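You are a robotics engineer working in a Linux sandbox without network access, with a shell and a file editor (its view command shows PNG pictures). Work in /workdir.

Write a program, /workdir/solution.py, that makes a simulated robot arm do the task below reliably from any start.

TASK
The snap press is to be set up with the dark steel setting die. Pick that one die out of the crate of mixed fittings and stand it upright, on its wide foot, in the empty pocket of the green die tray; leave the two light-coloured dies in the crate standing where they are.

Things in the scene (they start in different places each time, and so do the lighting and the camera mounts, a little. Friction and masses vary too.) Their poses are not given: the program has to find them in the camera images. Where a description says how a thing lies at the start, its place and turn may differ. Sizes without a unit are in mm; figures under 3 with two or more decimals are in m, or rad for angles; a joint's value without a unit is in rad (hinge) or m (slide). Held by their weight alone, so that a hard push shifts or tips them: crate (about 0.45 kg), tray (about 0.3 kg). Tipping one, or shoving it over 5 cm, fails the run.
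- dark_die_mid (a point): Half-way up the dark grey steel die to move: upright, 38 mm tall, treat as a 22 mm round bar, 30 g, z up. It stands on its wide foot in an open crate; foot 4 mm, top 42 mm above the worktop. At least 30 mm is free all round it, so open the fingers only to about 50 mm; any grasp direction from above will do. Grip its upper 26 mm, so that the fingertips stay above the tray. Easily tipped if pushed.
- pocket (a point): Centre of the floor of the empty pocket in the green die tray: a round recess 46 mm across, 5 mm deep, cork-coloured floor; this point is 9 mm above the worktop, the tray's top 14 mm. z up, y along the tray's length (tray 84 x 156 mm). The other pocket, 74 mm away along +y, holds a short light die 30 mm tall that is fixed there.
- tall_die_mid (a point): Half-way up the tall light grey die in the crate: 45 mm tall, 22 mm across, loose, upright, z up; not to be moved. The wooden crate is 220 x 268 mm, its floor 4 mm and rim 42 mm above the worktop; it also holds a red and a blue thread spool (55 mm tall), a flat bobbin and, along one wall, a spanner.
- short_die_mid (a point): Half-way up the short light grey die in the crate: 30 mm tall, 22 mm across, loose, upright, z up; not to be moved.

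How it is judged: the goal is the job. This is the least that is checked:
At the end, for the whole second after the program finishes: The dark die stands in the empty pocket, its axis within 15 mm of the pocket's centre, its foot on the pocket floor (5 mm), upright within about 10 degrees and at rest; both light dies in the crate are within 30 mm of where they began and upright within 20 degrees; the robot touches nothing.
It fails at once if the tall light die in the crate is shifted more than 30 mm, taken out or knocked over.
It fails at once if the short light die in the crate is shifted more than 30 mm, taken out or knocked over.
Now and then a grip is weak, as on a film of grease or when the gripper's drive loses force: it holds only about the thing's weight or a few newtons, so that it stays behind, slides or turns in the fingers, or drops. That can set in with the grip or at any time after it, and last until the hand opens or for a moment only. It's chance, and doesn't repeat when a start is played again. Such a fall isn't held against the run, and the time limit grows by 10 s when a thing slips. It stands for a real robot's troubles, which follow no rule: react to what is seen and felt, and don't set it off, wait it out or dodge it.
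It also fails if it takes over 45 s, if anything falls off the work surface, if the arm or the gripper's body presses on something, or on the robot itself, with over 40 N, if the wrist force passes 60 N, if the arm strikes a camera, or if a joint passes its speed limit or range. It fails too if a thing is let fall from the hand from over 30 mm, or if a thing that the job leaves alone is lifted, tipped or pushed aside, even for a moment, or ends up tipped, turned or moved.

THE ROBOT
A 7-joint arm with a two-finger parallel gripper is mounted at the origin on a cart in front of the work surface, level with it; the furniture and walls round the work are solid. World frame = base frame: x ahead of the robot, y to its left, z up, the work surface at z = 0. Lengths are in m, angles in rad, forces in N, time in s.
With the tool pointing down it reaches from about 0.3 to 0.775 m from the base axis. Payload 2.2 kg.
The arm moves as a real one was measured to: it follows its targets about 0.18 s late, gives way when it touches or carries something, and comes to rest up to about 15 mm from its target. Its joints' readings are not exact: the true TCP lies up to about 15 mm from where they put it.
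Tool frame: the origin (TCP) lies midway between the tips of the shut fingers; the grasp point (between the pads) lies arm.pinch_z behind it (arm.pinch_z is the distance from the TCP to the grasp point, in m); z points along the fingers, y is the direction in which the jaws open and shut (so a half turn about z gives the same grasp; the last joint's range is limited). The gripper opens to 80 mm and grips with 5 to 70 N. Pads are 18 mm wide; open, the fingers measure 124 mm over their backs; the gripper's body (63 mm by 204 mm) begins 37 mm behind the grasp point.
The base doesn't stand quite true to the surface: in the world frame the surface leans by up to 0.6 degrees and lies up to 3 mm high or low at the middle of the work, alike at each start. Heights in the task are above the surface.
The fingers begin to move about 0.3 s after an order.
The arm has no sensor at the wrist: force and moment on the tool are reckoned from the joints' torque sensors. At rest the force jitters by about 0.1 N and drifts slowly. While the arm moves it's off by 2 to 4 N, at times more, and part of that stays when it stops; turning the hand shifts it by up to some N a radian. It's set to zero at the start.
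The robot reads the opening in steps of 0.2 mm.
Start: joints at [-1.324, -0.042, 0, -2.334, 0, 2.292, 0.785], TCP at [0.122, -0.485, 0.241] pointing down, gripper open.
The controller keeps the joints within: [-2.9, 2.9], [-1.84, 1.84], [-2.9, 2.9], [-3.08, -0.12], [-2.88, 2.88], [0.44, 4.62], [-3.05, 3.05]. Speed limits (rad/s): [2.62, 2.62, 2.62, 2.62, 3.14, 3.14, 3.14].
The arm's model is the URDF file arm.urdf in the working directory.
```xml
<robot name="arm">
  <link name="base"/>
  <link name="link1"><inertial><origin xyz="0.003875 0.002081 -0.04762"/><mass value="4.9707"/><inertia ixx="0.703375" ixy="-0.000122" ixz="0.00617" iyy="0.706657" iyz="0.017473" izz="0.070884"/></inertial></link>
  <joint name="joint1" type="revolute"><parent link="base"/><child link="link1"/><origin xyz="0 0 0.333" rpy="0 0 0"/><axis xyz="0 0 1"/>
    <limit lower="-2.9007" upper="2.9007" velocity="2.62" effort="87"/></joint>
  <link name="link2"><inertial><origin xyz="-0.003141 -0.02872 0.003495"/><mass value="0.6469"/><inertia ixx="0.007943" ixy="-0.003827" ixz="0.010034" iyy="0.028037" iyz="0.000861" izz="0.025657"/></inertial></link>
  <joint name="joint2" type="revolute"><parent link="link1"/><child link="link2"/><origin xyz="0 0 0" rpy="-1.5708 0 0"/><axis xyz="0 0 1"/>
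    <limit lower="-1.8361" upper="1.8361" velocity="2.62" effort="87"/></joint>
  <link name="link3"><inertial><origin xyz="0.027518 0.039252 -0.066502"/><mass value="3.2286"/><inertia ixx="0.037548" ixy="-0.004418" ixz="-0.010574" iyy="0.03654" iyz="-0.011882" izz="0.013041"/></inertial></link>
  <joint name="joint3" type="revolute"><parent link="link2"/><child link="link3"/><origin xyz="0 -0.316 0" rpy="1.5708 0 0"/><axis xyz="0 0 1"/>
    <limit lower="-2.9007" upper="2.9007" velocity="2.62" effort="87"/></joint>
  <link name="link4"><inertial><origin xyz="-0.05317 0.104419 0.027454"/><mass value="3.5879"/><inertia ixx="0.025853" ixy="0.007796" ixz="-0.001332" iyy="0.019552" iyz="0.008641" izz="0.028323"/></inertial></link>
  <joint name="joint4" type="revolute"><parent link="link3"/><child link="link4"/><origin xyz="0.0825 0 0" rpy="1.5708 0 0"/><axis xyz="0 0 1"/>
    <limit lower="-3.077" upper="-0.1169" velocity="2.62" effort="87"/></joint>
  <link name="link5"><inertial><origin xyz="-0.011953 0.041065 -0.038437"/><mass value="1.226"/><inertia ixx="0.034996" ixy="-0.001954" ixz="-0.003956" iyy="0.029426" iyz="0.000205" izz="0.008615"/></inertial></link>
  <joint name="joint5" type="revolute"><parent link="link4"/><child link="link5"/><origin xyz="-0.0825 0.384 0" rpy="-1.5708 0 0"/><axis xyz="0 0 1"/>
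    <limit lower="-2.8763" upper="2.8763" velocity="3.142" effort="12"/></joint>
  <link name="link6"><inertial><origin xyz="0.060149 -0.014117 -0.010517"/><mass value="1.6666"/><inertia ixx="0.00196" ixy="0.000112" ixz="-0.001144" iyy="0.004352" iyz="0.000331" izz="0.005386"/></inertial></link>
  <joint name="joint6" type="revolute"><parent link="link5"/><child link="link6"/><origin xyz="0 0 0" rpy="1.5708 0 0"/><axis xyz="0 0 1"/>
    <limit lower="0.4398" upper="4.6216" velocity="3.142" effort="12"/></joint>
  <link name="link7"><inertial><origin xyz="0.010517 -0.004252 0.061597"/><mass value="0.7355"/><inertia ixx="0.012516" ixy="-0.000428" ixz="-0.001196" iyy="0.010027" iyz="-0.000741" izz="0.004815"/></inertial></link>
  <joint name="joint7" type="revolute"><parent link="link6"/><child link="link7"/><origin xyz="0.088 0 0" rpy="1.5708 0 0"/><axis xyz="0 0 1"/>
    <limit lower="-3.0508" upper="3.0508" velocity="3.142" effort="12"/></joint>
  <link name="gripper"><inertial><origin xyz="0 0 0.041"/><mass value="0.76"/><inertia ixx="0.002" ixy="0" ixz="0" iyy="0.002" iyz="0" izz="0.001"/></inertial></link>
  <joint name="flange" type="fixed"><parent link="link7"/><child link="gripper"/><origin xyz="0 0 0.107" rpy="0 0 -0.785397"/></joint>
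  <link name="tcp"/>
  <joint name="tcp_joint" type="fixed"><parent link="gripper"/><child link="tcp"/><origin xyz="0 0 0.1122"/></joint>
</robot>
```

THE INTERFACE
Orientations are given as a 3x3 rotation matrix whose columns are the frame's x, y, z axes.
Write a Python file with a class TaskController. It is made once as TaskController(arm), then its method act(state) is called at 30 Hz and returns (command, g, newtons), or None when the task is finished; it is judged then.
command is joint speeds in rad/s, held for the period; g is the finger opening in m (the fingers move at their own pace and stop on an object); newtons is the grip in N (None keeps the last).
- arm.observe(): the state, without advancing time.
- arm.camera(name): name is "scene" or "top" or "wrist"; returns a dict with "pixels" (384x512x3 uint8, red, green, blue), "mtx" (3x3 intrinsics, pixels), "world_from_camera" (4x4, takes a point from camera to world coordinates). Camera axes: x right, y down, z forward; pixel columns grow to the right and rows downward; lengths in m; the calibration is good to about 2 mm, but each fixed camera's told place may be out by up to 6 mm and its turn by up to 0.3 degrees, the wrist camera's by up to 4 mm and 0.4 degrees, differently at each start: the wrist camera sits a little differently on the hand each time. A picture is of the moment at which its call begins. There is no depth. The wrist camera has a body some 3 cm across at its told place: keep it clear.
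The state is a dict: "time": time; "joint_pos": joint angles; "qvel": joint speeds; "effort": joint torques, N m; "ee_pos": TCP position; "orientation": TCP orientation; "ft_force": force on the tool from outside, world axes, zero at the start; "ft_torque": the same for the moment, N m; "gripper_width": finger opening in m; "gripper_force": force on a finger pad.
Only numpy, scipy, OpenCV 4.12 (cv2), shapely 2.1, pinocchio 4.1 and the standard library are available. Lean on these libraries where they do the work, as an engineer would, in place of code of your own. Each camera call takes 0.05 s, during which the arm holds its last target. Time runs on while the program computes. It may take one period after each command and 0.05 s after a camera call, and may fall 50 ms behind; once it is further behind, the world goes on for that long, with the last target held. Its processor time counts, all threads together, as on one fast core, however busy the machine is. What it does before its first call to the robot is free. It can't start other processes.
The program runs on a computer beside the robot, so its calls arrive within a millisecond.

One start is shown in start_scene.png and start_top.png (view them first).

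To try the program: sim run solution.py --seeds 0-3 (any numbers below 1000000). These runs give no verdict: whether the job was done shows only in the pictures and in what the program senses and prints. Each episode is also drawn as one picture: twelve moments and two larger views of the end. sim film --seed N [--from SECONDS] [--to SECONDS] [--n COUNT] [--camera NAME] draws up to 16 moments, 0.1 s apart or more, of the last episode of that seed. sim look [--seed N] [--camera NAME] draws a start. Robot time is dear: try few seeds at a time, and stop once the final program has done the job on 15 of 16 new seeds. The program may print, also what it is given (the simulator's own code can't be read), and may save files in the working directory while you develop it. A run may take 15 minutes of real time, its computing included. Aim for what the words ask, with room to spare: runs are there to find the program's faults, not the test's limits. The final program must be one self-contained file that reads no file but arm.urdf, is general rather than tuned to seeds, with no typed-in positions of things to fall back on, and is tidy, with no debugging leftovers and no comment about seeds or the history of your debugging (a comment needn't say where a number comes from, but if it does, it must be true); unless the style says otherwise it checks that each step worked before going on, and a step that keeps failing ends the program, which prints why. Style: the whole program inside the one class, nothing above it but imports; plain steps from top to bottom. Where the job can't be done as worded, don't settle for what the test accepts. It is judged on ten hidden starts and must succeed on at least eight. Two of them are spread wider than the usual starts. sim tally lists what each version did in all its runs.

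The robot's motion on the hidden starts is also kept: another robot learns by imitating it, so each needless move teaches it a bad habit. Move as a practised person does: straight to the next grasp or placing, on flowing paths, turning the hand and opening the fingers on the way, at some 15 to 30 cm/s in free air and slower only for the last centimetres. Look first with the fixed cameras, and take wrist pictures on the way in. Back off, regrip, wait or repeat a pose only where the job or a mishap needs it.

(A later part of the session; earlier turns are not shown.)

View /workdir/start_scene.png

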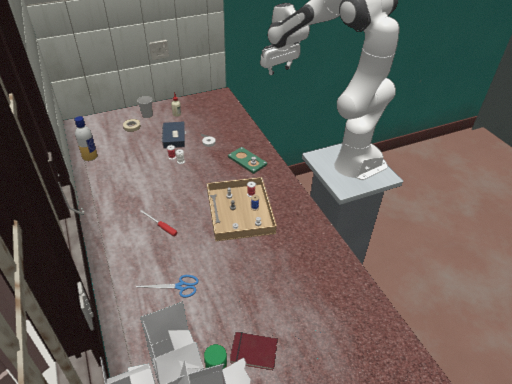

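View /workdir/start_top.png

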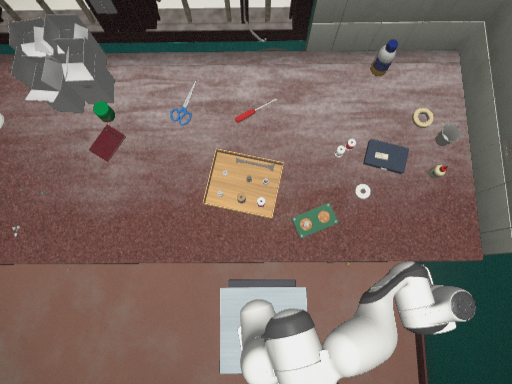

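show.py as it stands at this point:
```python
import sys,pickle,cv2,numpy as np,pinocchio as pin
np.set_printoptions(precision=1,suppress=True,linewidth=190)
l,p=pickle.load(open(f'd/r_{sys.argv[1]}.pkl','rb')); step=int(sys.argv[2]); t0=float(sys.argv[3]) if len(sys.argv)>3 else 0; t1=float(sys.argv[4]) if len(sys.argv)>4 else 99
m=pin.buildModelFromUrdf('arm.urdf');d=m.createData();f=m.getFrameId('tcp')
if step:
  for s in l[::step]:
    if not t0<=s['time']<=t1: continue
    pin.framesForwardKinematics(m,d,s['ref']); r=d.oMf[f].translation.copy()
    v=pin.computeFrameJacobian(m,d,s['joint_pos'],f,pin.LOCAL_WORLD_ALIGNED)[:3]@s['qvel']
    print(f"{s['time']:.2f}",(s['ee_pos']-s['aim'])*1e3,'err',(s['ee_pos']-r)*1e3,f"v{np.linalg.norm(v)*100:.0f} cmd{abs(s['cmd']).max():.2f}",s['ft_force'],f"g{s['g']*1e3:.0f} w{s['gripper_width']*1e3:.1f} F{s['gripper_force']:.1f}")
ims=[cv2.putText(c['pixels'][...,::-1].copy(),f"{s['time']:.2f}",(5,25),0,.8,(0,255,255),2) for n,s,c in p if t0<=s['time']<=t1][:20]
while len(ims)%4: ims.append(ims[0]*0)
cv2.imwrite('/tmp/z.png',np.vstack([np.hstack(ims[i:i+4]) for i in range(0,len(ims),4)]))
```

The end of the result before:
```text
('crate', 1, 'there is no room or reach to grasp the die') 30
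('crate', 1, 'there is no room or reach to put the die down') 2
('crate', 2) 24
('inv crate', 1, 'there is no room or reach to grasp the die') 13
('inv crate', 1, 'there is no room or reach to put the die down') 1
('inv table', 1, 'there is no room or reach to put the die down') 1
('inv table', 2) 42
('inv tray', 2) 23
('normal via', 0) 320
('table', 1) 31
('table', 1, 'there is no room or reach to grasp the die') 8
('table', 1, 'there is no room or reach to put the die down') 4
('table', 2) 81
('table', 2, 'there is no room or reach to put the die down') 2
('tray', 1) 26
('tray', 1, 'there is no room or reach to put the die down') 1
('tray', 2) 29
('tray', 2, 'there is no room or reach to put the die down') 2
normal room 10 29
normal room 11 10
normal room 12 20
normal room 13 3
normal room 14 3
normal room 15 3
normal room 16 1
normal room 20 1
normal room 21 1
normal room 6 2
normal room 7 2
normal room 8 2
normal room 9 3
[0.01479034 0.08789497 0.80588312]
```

```bash
cd /workdir; mk(){ cat > inj.txt <<E
    t_grip=None
    def inject(s,st,r):
        if s.t_grip is None and st['gripper_force']>20: s.t_grip=st['time']
        if s.t_grip is not None and $1<=st['time']-s.t_grip<$1+0.16: return r[0],0.04,r[2]
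        return r
E
python mkdev.py inj.txt; }; mk 1.3; sim run dev.py --seeds 7;  mk 0.0; sim run dev.py --seeds 8; mk 1.7;  sim run dev.py --seeds 9
```

```text
seed 7: ran (29.21 s, 0.31 s of it while the program computed)
  peaks (forces smoothed over 0.04 s; joint_speed as a share of its limit): {'wrist_N': 42.8, 'joint_speed': 0.81}
  printed:
    0.00 grasp the die [534.3 349.1  24.2] rpy [180.  -0.  18.] via 0 room 11.0
    5.42 held [ 0.1 -0.   0.7] [-0. -0. -1.] sightings 4 skew [11.5  1.5  8.9]
    5.42 put the die down [ 499.6 -109.9   28.7] rpy [-180.     0.1  -30. ] via 0 room 14.7
    The die slipped out of the fingers.
    8.23 seen [ 19.9 236.1   2. ] [0.1 1.  0. ] skew [10.9 -6.1 10.4]
    8.23 grasp the die [518.6 118.2   5.2] rpy [180.    0.  -96.8] via 0 room 10.2
    11.07 held [-8. -0. -6.] [-1. -0.  0.] sightings 3 skew [12.1  1.4  7.2]
    11.07 put the die down [638.  30.   5.] rpy [180.   0.   0.] via 0 room 32.6
    14.51 halt at [130.6 140.2 -16.3] f 2.6
    15.79 seen [131.5 138.3   2. ] [-1. -0.  0.] skew [12.1  1.4  7.2]
    15.79 grasp the die [630.3  28.3   9.8] rpy [180.  -45.    1.7] via 0 room 34.8
    18.48 held [ 0.7 -0.  -0.9] [-0.7 -0.  -0.7] sightings 4 skew [ 7.8 14.4  6.2]
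    18.48 put the die down [ 498.5 -109.8   27.8] rpy [-180.    44.8  -12. ] via 0 room 7.5
    21.43 halt at [ 0.3 -0.7 12.1] f 14.5
    23.82 seen [22.6 -3.8 16. ] [ 1.  0. -0.] skew [-10.6  -6.3  -4.6]
    23.82 grasp the die [ 523.6 -113.8   23.3] rpy [180.   40.    0.2] via 0 room 3.5
    The fingers missed the die.
    27.86 seen [-5.2  1.3 11. ] [ 0.7 -0.7  0. ] skew [-6.6 -2.1  1.2]
    Stopped: there is no room or reach to grasp the die
    /workdir/d/r_7.pkl mount 3 [0.1 0.  0.4] maxcpu [ 57.3  58.2  84.6 314.8]
seed 7 drawn, picture: /workdir/pics/film_13_7.png
1 run
seed 8: ran (13.92 s)
  peaks (forces smoothed over 0.04 s; joint_speed as a share of its limit): {'wrist_N': 4.43, 'joint_speed': 0.25}
  printed:
    0.00 grasp the die [403.2 189.8  24.2] rpy [180.   0. -30.] via 0 room 11.2
    4.97 held [0.5 0.  0.8] [-0.  0. -1.] sightings 3 skew [10.3  6.2  6.5]
    4.97 put the die down [ 511.4 -255.2   28.8] rpy [180.   0. -84.] via 0 room 14.8
    The die slipped out of the fingers.
    5.95 seen [-100.9  444.7   14. ] [0. 0. 1.] skew [10.3  6.2  6.5]
    5.95 grasp the die [410.5 189.   24.2] rpy [180.   0. -42.] via 0 room 14.0
    7.85 held [ 0.5 -0.   1. ] [-0.  0. -1.] sightings 3 skew [9.9 8.  6.2]
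    7.85 put the die down [ 511.5 -255.2   29. ] rpy [180.   0. -96.] via 0 room 15.0
    11.18 halt at [-0.3  0.2 -1.9] f 4.4
    12.37 seen [ 0.5  1.2 19. ] [0. 0. 1.] skew [ 6.8 -3.   8.6]
    The dark die stands in the pocket.
    /workdir/d/r_8.pkl mount 3 [0.  0.  0.1] maxcpu [16.3 16.4 33.2 55.9]
seed 8 drawn, picture: /workdir/pics/film_14_8.png
1 run
seed 9: ran (23.75 s, 0.45 s of it while the program computed)
  peaks (forces smoothed over 0.04 s; joint_speed as a share of its limit): {'wrist_N': 5.96, 'joint_speed': 0.68}
  printed:
    0.00 grasp the die [596.3 243.3  24.2] rpy [180.  -0.  24.] via 0 room 10.2
    4.98 held [-0.  -0.   0.9] [-0. -0. -1.] sightings 4 skew [ 3.5 -1.7  8.5]
    4.98 put the die down [ 647.4 -130.2   28.9] rpy [-180.     0.1  -12. ] via 0 room 14.9
    7.50 halt at [ 2.  -0.4 46.6] f 0.9
    8.35 seen [   3.1 -102.2    2. ] [-0.4  0.9  0. ] skew [ 0.4 -7.2  8.4]
    8.35 grasp the die [ 650.5 -232.4    5.2] rpy [180.    0.  -69.3] via 0 room 17.6
    10.75 held [ 0.3  0.  -6. ] [-1.  0.  0.] sightings 5 skew [-1.3 -6.4  6.6]
    10.75 put the die down [ 479.7 -209.9    5. ] rpy [180.    0.1 -20. ] via 0 room 45.1
    13.53 halt at [-166.2  -80.1  -18.6] f 3.0
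    14.85 seen [-166.5  -82.     2. ] [-0.9  0.3 -0. ] skew [-1.3 -6.4  6.6]
    14.85 grasp the die [ 480.1 -212.     9.8] rpy [180.  -45.  -19.8] via 0 room 77.4
    17.53 held [ 0.9  0.  -0.9] [-0.7  0.  -0.7] sightings 6 skew [-1.3 -0.5  8.7]
    17.53 put the die down [ 647.4 -128.9   28. ] rpy [180.   44.7 -90. ] via 0 room 7.7
    20.90 halt at [0.4 0.9 7.3] f 12.7
    22.33 seen [ 2.   8.7 19. ] [0. 0. 1.] skew [-1.3 -0.5 -4.6]
    The dark die stands in the pocket.
    /workdir/d/r_9.pkl mount 3 [0.1 0.  0.4] maxcpu [ 58.   60.7 127.9 369.6]
seed 9 drawn, picture: /workdir/pics/film_15_9.png
1 run
```

```bash
cd /workdir; python show.py 7 3 18.3 28 | cut -c1-140;  python show.py 7 0 17 24; cp /tmp/z.png /tmp/y.png;python show.py 9 3 6.6 8.5| cut -c1-140; python show.py 9 3 19.5 23| cut -c1-140; python show.py 9 0 17 24
```

View /tmp/y.png

View /tmp/z.png

View /workdir/pics/film_13_7.png

```text
18.31 [631.2  27.9   8.9] err [ 0.8 -0.4 -0.9] v1 cmd0.01 [-2.8  0.3 -0.2] g0 w35.8 F0.0
18.41 [631.3  28.    9.6] err [ 1.  -0.3 -0.2] v1 cmd0.02 [-2.9  0.2  0. ] g0 w26.2 F0.0
18.51 [631.2  28.    9.8] err [ 0.9 -0.3  0.1] v0 cmd0.26 [-3.1  0.4 -0.5] g0 w21.7 F29.9
18.61 [631.1  27.9   9.8] err [ 0.8 -0.3 -0. ] v0 cmd0.36 [-2.9 -0.  -0.6] g0 w21.7 F29.9
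18.71 [630.6  28.2  10.9] err [ 0.2 -0.1 -0.3] v3 cmd0.58 [-2.9  0.1 -1. ] g0 w21.7 F29.9
18.81 [630.   29.1  16. ] err [-0.4  0.8 -1.5] v8 cmd0.61 [-2.2  0.8 -2.1] g0 w21.7 F29.9
18.91 [630.5  29.7  27.8] err [-0.2  1.3 -2.6] v15 cmd0.53 [-3.7 -0.5 -2.2] g0 w21.7 F29.9
19.01 [631.   29.8  45. ] err [ 0.3  1.4 -2.5] v19 cmd0.57 [-2.9  0.6 -2.3] g0 w21.7 F29.9
19.11 [631.2  29.4  64.7] err [ 0.5  1.1 -0.7] v20 cmd1.01 [-1.5  0.1 -1.1] g0 w21.7 F29.9
19.21 [630.5  28.5  82.8] err [0.2 0.6 1. ] v16 cmd2.00 [-2.3  1.3 -0.9] g0 w21.7 F29.9
19.31 [628.1  27.1  92.3] err [-0.1 -0.3  1.5] v5 cmd2.00 [-1.8  1.1  0.4] g0 w21.7 F29.9
19.41 [622.5  25.4  90.6] err [-0.4  4.5  0.8] v8 cmd2.00 [-2.2  1.5 -1.5] g0 w21.7 F29.9
19.51 [621.1  11.2  93.8] err [-0.7  7.4  0.2] v28 cmd2.00 [-3.6  4.5 -2.1] g0 w21.7 F29.9
19.61 [621.9 -21.9 102.4] err [ 0.7 -8.3 -0.2] v37 cmd2.00 [-2.   2.5 -0.2] g0 w21.7 F29.9
19.71 [614.2 -45.9 107.6] err [  0.3 -21.2   2.7] v15 cmd1.82 [-1.  -1.9 -1. ] g0 w21.7 F29.9
19.81 [603.9 -50.9 109.2] err [ -3.4 -16.8   3.8] v10 cmd1.72 [-1.6  0.1 -1.3] g0 w21.7 F29.9
19.91 [596.2 -50.9 111.6] err [-5.7 -6.5  5.1] v7 cmd1.80 [-2.1  1.5 -0.6] g0 w21.7 F29.9
20.01 [590.4 -55.8 114.5] err [-6.5 -0.5  6.5] v8 cmd1.71 [-1.3  1.7  1.4] g0 w21.7 F29.9
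20.11 [584.9 -60.6 115.2] err [-7.1  6.1  5.7] v9 cmd1.76 [-1.1  2.2 -0.4] g0 w21.7 F29.9
20.21 [581.5 -70.8 115.1] err [-5.5  7.3  4.1] v12 cmd1.76 [-0.6  2.5  1.1] g0 w21.7 F29.9
20.36 [583.4 -61.8 118.7] err [-3.5  7.9  0.5] v13 cmd2.00 [-1.6  0.5  0.2] g0 w21.7 F29.9
20.46 [581.8 -72.6 114.5] err [-0.3  9.1 -5.1] v13 cmd1.21 [-0.3  1.5  0.8] g0 w21.7 F29.9
20.61 [576.8 -96.8 114.3] err [-1.8  7.9 -7.5] v20 cmd2.00 [-0.2  0.7 -0.8] g0 w21.7 F29.9
20.71 [ 575.7 -113.6  113.8] err [ 6.6  3.  -1.7] v17 cmd2.00 [-1.1 -0.1 -2.5] g0 w21.7 F29.9
20.86 [ 577.9 -131.5  114.5] err [23.4 -7.1 14.5] v20 cmd1.06 [ 1.6 -0.9  3. ] g0 w21.7 F29.9
20.96 [ 557.5 -126.9  100.7] err [18.1 -5.6 14.8] v29 cmd0.44 [-0.2  0.2  2.5] g0 w21.7 F29.9
21.11 [ 529.7 -117.3   66.1] err [11.9 -1.6  0.7] v27 cmd0.34 [-0.8  0.6 -1.8] g0 w21.7 F29.9
21.21 [ 514.5 -113.4   53.1] err [ 8.1 -1.2 -0.8] v15 cmd0.52 [-1.  -0.1  0. ] g0 w21.7 F29.9
21.36 [ 502.2 -110.9   42.5] err [ 3.2 -1.  -0.1] v8 cmd0.62 [-0.5  0.4 -0.7] g0 w21.7 F29.9
21.46 [ 498.6 -110.5   40. ] err [-0.2  0.   0.1] v1 cmd0.07 [-2.2  1.2 11. ] g42 w21.7 F29.9
21.56 [ 499.  -110.6   40.6] err [ 0.2 -0.2  0.7] v1 cmd0.06 [-0.   0.9  1.5] g42 w21.7 F29.9
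21.66 [ 499.1 -110.7   40.8] err [ 0.3 -0.2  0.9] v0 cmd0.02 [-0.3  1.2 -0.1] g42 w21.7 F29.9
21.76 [ 499.1 -110.8   40.8] err [ 0.3 -0.4  0.9] v0 cmd0.01 [-0.2  1.   0.3] g42 w22.9 F0.0
21.86 [ 499.1 -110.9   40.8] err [ 0.3 -0.4  0.9] v0 cmd0.39 [-0.1  1.   0.3] g42 w30.9 F0.0
21.96 [ 499.1 -110.9   40.8] err [ 0.2 -0.4  0.8] v0 cmd0.36 [-0.1  1.   0.3] g42 w39.7 F0.0
22.06 [ 499.3 -111.    40.9] err [-0.5 -0.3 -0. ] v1 cmd0.67 [-0.5  1.2 -0.3] g42 w41.8 F0.0
22.16 [ 502.5 -112.2   43.2] err [-1.7 -0.5 -2.1] v8 cmd0.80 [-1.6  0.8 -1.6] g42 w41.9 F0.0
22.26 [ 509.7 -114.8   52.1] err [-3.5 -1.2 -2.2] v16 cmd0.78 [-1.4  0.5 -0.8] g42 w41.9 F0.0
22.41 [ 527.7 -118.8   72.7] err [-3.5 -1.4 -0.1] v19 cmd0.71 [0.4 0.9 0.5] g42 w42.1 F0.0
22.51 [ 539.4 -120.8   85.1] err [-3.9 -0.8 -0.3] v17 cmd0.20 [-1.4  1.2 -0.5] g42 w42.1 F0.0
22.66 [ 555.1 -123.1  101.4] err [-1.9 -0.2  1.5] v11 cmd0.10 [0.6 1.5 0.4] g42 w42.1 F0.0
22.76 [ 561.2 -123.6  105.8] err [0.4 0.1 1.7] v4 cmd0.20 [-0.   0.1  0.4] g42 w42.1 F0.0
22.91 [ 562.5 -123.9  105.4] err [ 0.8 -0.   0.4] v1 cmd0.03 [-0.8  0.2  0. ] g42 w42.1 F0.0
23.01 [ 562.5 -123.9  105.3] err [ 0.8 -0.   0.3] v0 cmd0.01 [-0.8  0.   0.5] g42 w42.1 F0.0
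23.16 [ 562.5 -123.9  105.3] err [ 0.8 -0.   0.3] v0 cmd1.07 [-0.7  0.1  0.3] g42 w42.1 F0.0
23.26 [ 562.5 -124.   105.9] err [ 1.2 -0.2  0.3] v2 cmd2.00 [-0.3 -0.1 -0.9] g42 w42.1 F0.0
23.41 [ 565.8 -124.6  111.6] err [ 8.3 -2.   0.3] v9 cmd2.00 [-0.9  0.8 -2.6] g42 w42.1 F0.0
23.51 [ 567.3 -126.4  125.5] err [16.9 -5.6  6. ] v19 cmd2.00 [-1.9  0.9 -3.3] g42 w42.1 F0.0
23.66 [ 586.2 -135.9  170.9] err [ 50.6 -18.5  36.7] v45 cmd2.00 [ 2.3 -0.6  0.1] g42 w42.1 F0.0
23.76 [ 586.2 -138.7  209.6] err [ 60.4 -23.6  65.5] v35 cmd2.00 [-0.6 -0.5  1.5] g42 w42.1 F0.0
23.91 [ 579.1 -133.4  244.4] err [ 67.5 -21.5  86. ] v15 cmd0.75 [1.  0.3 5. ] g42 w42.1 F0.0
24.01 [ 550.3 -123.6  228.7] err [ 45.7 -13.   63.2] v57 cmd2.00 [-0.3 -0.   5.7] g42 w42.1 F0.0
24.16 [ 502.  -112.7  166.2] err [-2.6 -0.   3.9] v30 cmd2.00 [-4.8  2.  -1.6] g42 w42.1 F0.0
24.26 [ 501.3 -108.4  144.1] err [-17.3   4.1 -13.5] v20 cmd2.00 [-3.4  0.2  1. ] g42 w42.1 F0.0
24.41 [505.  -98.  109.5] err [-43.   15.8 -38.5] v29 cmd2.00 [-2.   0.7 -0. ] g42 w42.1 F0.0
24.51 [516.5 -91.   84.1] err [-52.5  22.7 -58.9] v27 cmd2.00 [ 0.9 -0.4  1.7] g42 w42.1 F0.0
24.66 [506.7 -76.8  38.7] err [-89.8  36.9 -95.4] v38 cmd2.00 [ 5.   4.5 30.1] g42 w41.9 F18.1
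24.76 [509.4 -74.8  30.9] err [-93.7  38.9 -94.8] v18 cmd1.23 [-1.4  3.   0.3] g42 w41.9 F0.7
24.86 [527.8 -84.8  33.1] err [-72.   28.8 -81.6] v38 cmd2.00 [-5.5  3.6 -6.1] g42 w41.9 F0.0
25.01 [ 577.6 -111.1   73. ] err [ -6.7   2.6 -21.8] v32 cmd0.73 [ 2.  -1.   3.1] g42 w42.1 F0.0
25.11 [ 573.  -120.    88.5] err [ 0.3 -6.2  7.4] v15 cmd0.16 [-0.  -1.6  5.8] g42 w42.1 F0.0
25.26 [ 556.7 -117.    64.3] err [-1.7 -3.3 -0.1] v20 cmd0.31 [-1.2  0.8 -0.2] g42 w42.1 F0.0
25.36 [ 549.  -114.    52.2] err [-3.  -0.3 -4.8] v9 cmd0.30 [-0.8  0.9 -0. ] g42 w42.1 F0.0
25.51 [ 544.8 -112.8   44.4] err [-0.3  0.9 -4.4] v6 cmd0.26 [-1.1  0.7  2. ] g42 w42.1 F0.0
25.61 [ 541.5 -113.1   40. ] err [ 0.9  0.6 -3.5] v6 cmd0.22 [-0.5 -0.4  0.9] g42 w42.1 F0.0
25.71 [ 537.2 -113.5   34.9] err [ 1.   0.3 -3.3] v7 cmd0.22 [-0.4  0.3  0.6] g42 w42.1 F0.1
25.81 [ 532.6 -113.3   30. ] err [ 1.   0.4 -2.8] v6 cmd0.13 [-0.7  0.8 -0.4] g42 w42.1 F0.0
25.91 [ 528.3 -113.3   26.1] err [ 0.7  0.5 -1.9] v5 cmd0.07 [-0.8  1.  -0.2] g0 w42.1 F0.0
26.01 [ 525.1 -113.3   23.8] err [ 0.2  0.5 -1. ] v3 cmd0.08 [-1.3  0.8 -0.1] g0 w42.1 F0.0
26.11 [ 523.5 -113.4   23.4] err [-0.2  0.4 -0.1] v1 cmd0.35 [-1.   0.4  0.3] g0 w42.1 F0.2
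26.21 [ 523.4 -113.4   23.6] err [-0.2  0.4  0.3] v0 cmd0.01 [-1.7  0.8 -0.1] g0 w38.6 F0.0
26.31 [ 523.3 -113.6   23.6] err [-0.3  0.2  0.3] v1 cmd0.02 [-1.3  0.4 -0.2] g0 w29.5 F0.4
26.41 [ 523.2 -114.    23.6] err [-0.4 -0.3  0.3] v0 cmd0.02 [-1.3  0.4  0.2] g0 w19.6 F0.3
26.51 [ 523.2 -114.2   23.6] err [-0.4 -0.4  0.3] v0 cmd0.02 [-0.4  0.7  0.6] g0 w9.7 F2.5
26.61 [ 523.2 -114.2   23.6] err [-0.4 -0.4  0.3] v0 cmd0.01 [-0.7  0.9  0.4] g0 w1.7 F5.6
26.71 [ 523.2 -114.2   23.5] err [-0.4 -0.4  0.3] v0 cmd0.01 [-0.5  0.7 -0.2] g0 w0.5 F4.6
26.81 [ 523.2 -114.2   23.6] err [-0.4 -0.4  0.3] v0 cmd0.01 [-0.4  0.7 -0.4] g0 w0.5 F3.4
26.91 [ 523.2 -114.2   23.6] err [-0.4 -0.4  0.3] v0 cmd0.01 [-0.2  0.5 -0.2] g0 w0.5 F3.4
27.01 [ 523.2 -114.2   23.6] err [-0.4 -0.4  0.3] v0 cmd0.29 [-0.2  0.5 -0.1] g42 w0.5 F3.4
27.11 [ 523.2 -114.2   23.6] err [-0.4 -0.4  0.3] v0 cmd0.34 [-0.3  0.6 -0.2] g42 w0.5 F3.4
27.21 [ 524.1 -114.3   24.1] err [-0.4 -0.6 -0.3] v3 cmd0.59 [-1.1  0.1 -0.6] g42 w0.5 F1.0
27.31 [ 528.3 -114.7   27.2] err [-0.3 -0.9 -1.9] v8 cmd0.70 [-1.2  0.2 -1. ] g42 w1.6 F0.0
27.41 [ 535.3 -115.    36.3] err [-1.7 -1.1 -2.5] v15 cmd0.69 [-2.3  0.3 -1.3] g42 w9.7 F0.0
27.51 [ 546.  -114.8   49.9] err [-2.  -0.9 -1.9] v19 cmd0.74 [-1.3  1.4 -0.9] g42 w19.5 F0.0
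27.61 [ 557.9 -114.5   65. ] err [-7.6 -0.7 -7.5] v19 cmd1.67 [-1.   1.2  0.6] g42 w29.5 F0.0
27.76 [ 574.6 -113.8   85.7] err [-2.1 -0.1 -0.2] v15 cmd0.21 [-1.1 -0.3 -0.1] g42 w41.0 F0.0
6.65 [628.7   9.9 116.3] err [-0.1  0.2 -0.8] v28 cmd0.38 [-0.6  2.2 -0.7] g0 w21.7 F30.0
6.75 [632.5 -17.7 116.5] err [-0.2  0.2 -1. ] v28 cmd0.37 [-0.7  2.2 -1.8] g40 w21.7 F30.0
6.90 [637.5 -52.7 113. ] err [-0.2  0.4 -0.6] v28 cmd0.35 [-0.4  1.7 -1.5] g0 w21.7 F30.0
7.00 [640.8 -77.9 113.6] err [-0.7  2.7 -0.5] v25 cmd0.34 [-2.5  2.  -1.2] g0 w22.1 F6.6
7.15 [ 646.7 -113.1  115.4] err [-0.3  0.2  0.6] v20 cmd0.32 [-0.6 -0.2 -0.7] g0 w34.2 F0.0
7.25 [ 648.2 -127.3  111.8] err [-0.2 -2.3  2.6] v11 cmd0.50 [-0.9  1.  -0.4] g0 w37.1 F0.0
7.40 [ 649.8 -131.4   94.2] err [-0.6 -1.   2.9] v19 cmd0.23 [-0.9  1.3 -0.2] g0 w24.2 F0.0
7.50 [ 649.4 -130.6   75.5] err [-0. -0.  0.] v18 cmd2.00 [-0.6  1.  -0.6] g42 w14.3 F0.0
7.60 [ 648.6 -129.9   59. ] err [ -0.8   0.7 -16.5] v14 cmd0.35 [ 0.4  1.  -3.1] g42 w4.4 F0.0
7.70 [ 647.8 -129.9   59.3] err [ -1.6   0.7 -16.2] v12 cmd0.07 [-0.7  2.1 -3. ] g42 w0.5 F0.0
7.80 [ 650.5 -131.    73.6] err [ 1.1 -0.4 -1.9] v14 cmd0.11 [-1.3  1.2 -0.8] g42 w0.5 F0.0
7.90 [ 651.  -131.6   83.7] err [ 1.6 -1.1  8.2] v6 cmd0.01 [-0.9  1.6 -0.8] g42 w6.6 F0.0
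8.00 [ 651.2 -131.7   85. ] err [ 1.7 -1.2  9.5] v3 cmd0.05 [-0.6  1.2 -1.1] g42 w16.2 F0.0
8.10 [ 650.8 -132.5   82.3] err [ 0.6 -0.8  6.3] v3 cmd0.26 [-0.9  0.2 -1.6] g42 w26.1 F0.0
8.25 [ 649.7 -132.2   79. ] err [-0.5 -0.5  2.9] v1 cmd0.24 [-1.7  1.7 -1.1] g42 w39.9 F0.0
8.35 [ 649.9 -132.2   79.8] err [ 0.  -0.7 -0.5] v3 cmd1.41 [-2.5  1.1 -1.8] g38 w41.8 F0.0
8.50 [ 651.1 -132.1   89.5] err [ 1.4 -0.9  0.2] v8 cmd0.85 [-1.   1.1 -1.3] g38 w41.9 F0.0
19.55 [ 594.6 -200.9  114.3] err [-2.4 -2.8 -4.1] v9 cmd1.20 [-1.8 -0.4 -1.2] g0 w21.7 F30.0
19.70 [ 611.9 -198.6  117.6] err [-3.  -0.1 -2.7] v14 cmd2.00 [ 0.1  0.2 -0.9] g0 w21.7 F30.0
19.80 [ 623.2 -200.5  116.1] err [-2.9 -1.4 -3. ] v9 cmd0.65 [-0.9 -1.7 -1.9] g0 w21.7 F30.0
19.95 [ 638.7 -202.1  120.4] err [-2.   0.4 -1.8] v11 cmd0.49 [-0.5 -0.3 -2.3] g0 w21.7 F30.0
20.05 [ 647.  -201.9  117.9] err [ 1.  -3.7 -0.4] v9 cmd0.81 [-0.1 -2.3 -1.2] g0 w21.7 F30.0
20.20 [ 650.6 -185.4  102.6] err [ 2.4 -2.8  0.1] v20 cmd0.32 [-0.9 -0.7 -2.1] g0 w21.7 F30.0
20.30 [ 651.4 -171.5   88.3] err [ 3.4 -2.8  0.1] v20 cmd0.24 [-0.2 -1.5 -1.7] g0 w21.7 F30.0
20.45 [ 650.7 -149.4   67.2] err [ 3.  -0.5 -0.9] v19 cmd0.18 [-0.8 -1.2 -1.7] g0 w21.7 F30.0
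20.55 [ 649.6 -138.    55.7] err [ 2.   0.1 -1.1] v14 cmd0.10 [-0.3 -0.7 -1.8] g0 w21.7 F30.0
20.70 [ 648.1 -128.9   43.1] err [ 0.7  1.1 -1.6] v7 cmd0.13 [ 0.7  0.1 -1.8] g0 w21.7 F30.0
20.80 [ 647.4 -127.4   38.6] err [-0.   1.6 -0.7] v3 cmd0.09 [-0.  -1.  -1.6] g0 w21.7 F30.0
20.90 [ 647.8 -128.1   35.3] err [-0.  0. -0.] v1 cmd1.43 [-4.  -0.6 11.8] g42 w21.7 F30.0
21.00 [ 648.8 -128.2   35.6] err [ 1.  -0.1  0.2] v0 cmd0.03 [-0.6 -1.3  0.6] g42 w21.7 F30.0
21.10 [ 648.9 -128.2   35.8] err [ 1.  -0.2  0.4] v0 cmd0.02 [-0.3 -1.1 -1.6] g42 w21.7 F30.0
21.20 [ 648.9 -128.2   35.8] err [ 1.  -0.2  0.4] v0 cmd0.01 [-0.2 -1.1 -1.8] g42 w21.7 F30.0
21.30 [ 648.9 -128.2   35.8] err [ 1.  -0.2  0.4] v0 cmd0.02 [-0.3 -1.1 -1.5] g42 w27.8 F0.0
21.40 [ 648.9 -128.2   35.7] err [ 1.  -0.2  0.4] v0 cmd0.39 [-0.3 -1.1 -1.4] g42 w37.4 F0.0
21.50 [ 649.  -128.4   36.2] err [1.2 0.1 0.4] v1 cmd0.29 [-0.2 -0.7 -2.3] g42 w41.4 F0.0
21.60 [ 649.9 -130.8   39.4] err [2.  0.7 0.6] v7 cmd0.39 [-0.5  0.1 -2.5] g42 w41.9 F0.0
21.70 [ 650.1 -137.2   47.4] err [2.1 1.8 1. ] v14 cmd0.35 [-0.6  0.3 -2.5] g42 w41.9 F0.0
21.80 [ 649.4 -147.9   59.4] err [1.3 2.4 1.6] v18 cmd0.39 [-0.   0.7 -1.3] g42 w42.1 F0.0
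21.95 [ 647.9 -168.    78.8] err [-0.1  1.3  2. ] v17 cmd0.38 [-0.6 -0.9 -1.6] g42 w42.1 F0.0
22.05 [ 647.  -179.9   90.1] err [-1.   1.5  1. ] v16 cmd0.15 [-0.2 -0.9 -1.2] g42 w42.1 F0.0
22.20 [ 646.5 -193.7  103.1] err [-1.3  0.1  1.5] v8 cmd0.26 [-0.3 -1.  -0.4] g42 w42.1 F0.0
22.30 [ 646.2 -197.5  105.9] err [-1.5 -0.9  1.4] v2 cmd0.11 [-0.9 -1.3 -2.2] g42 w42.1 F0.0
```

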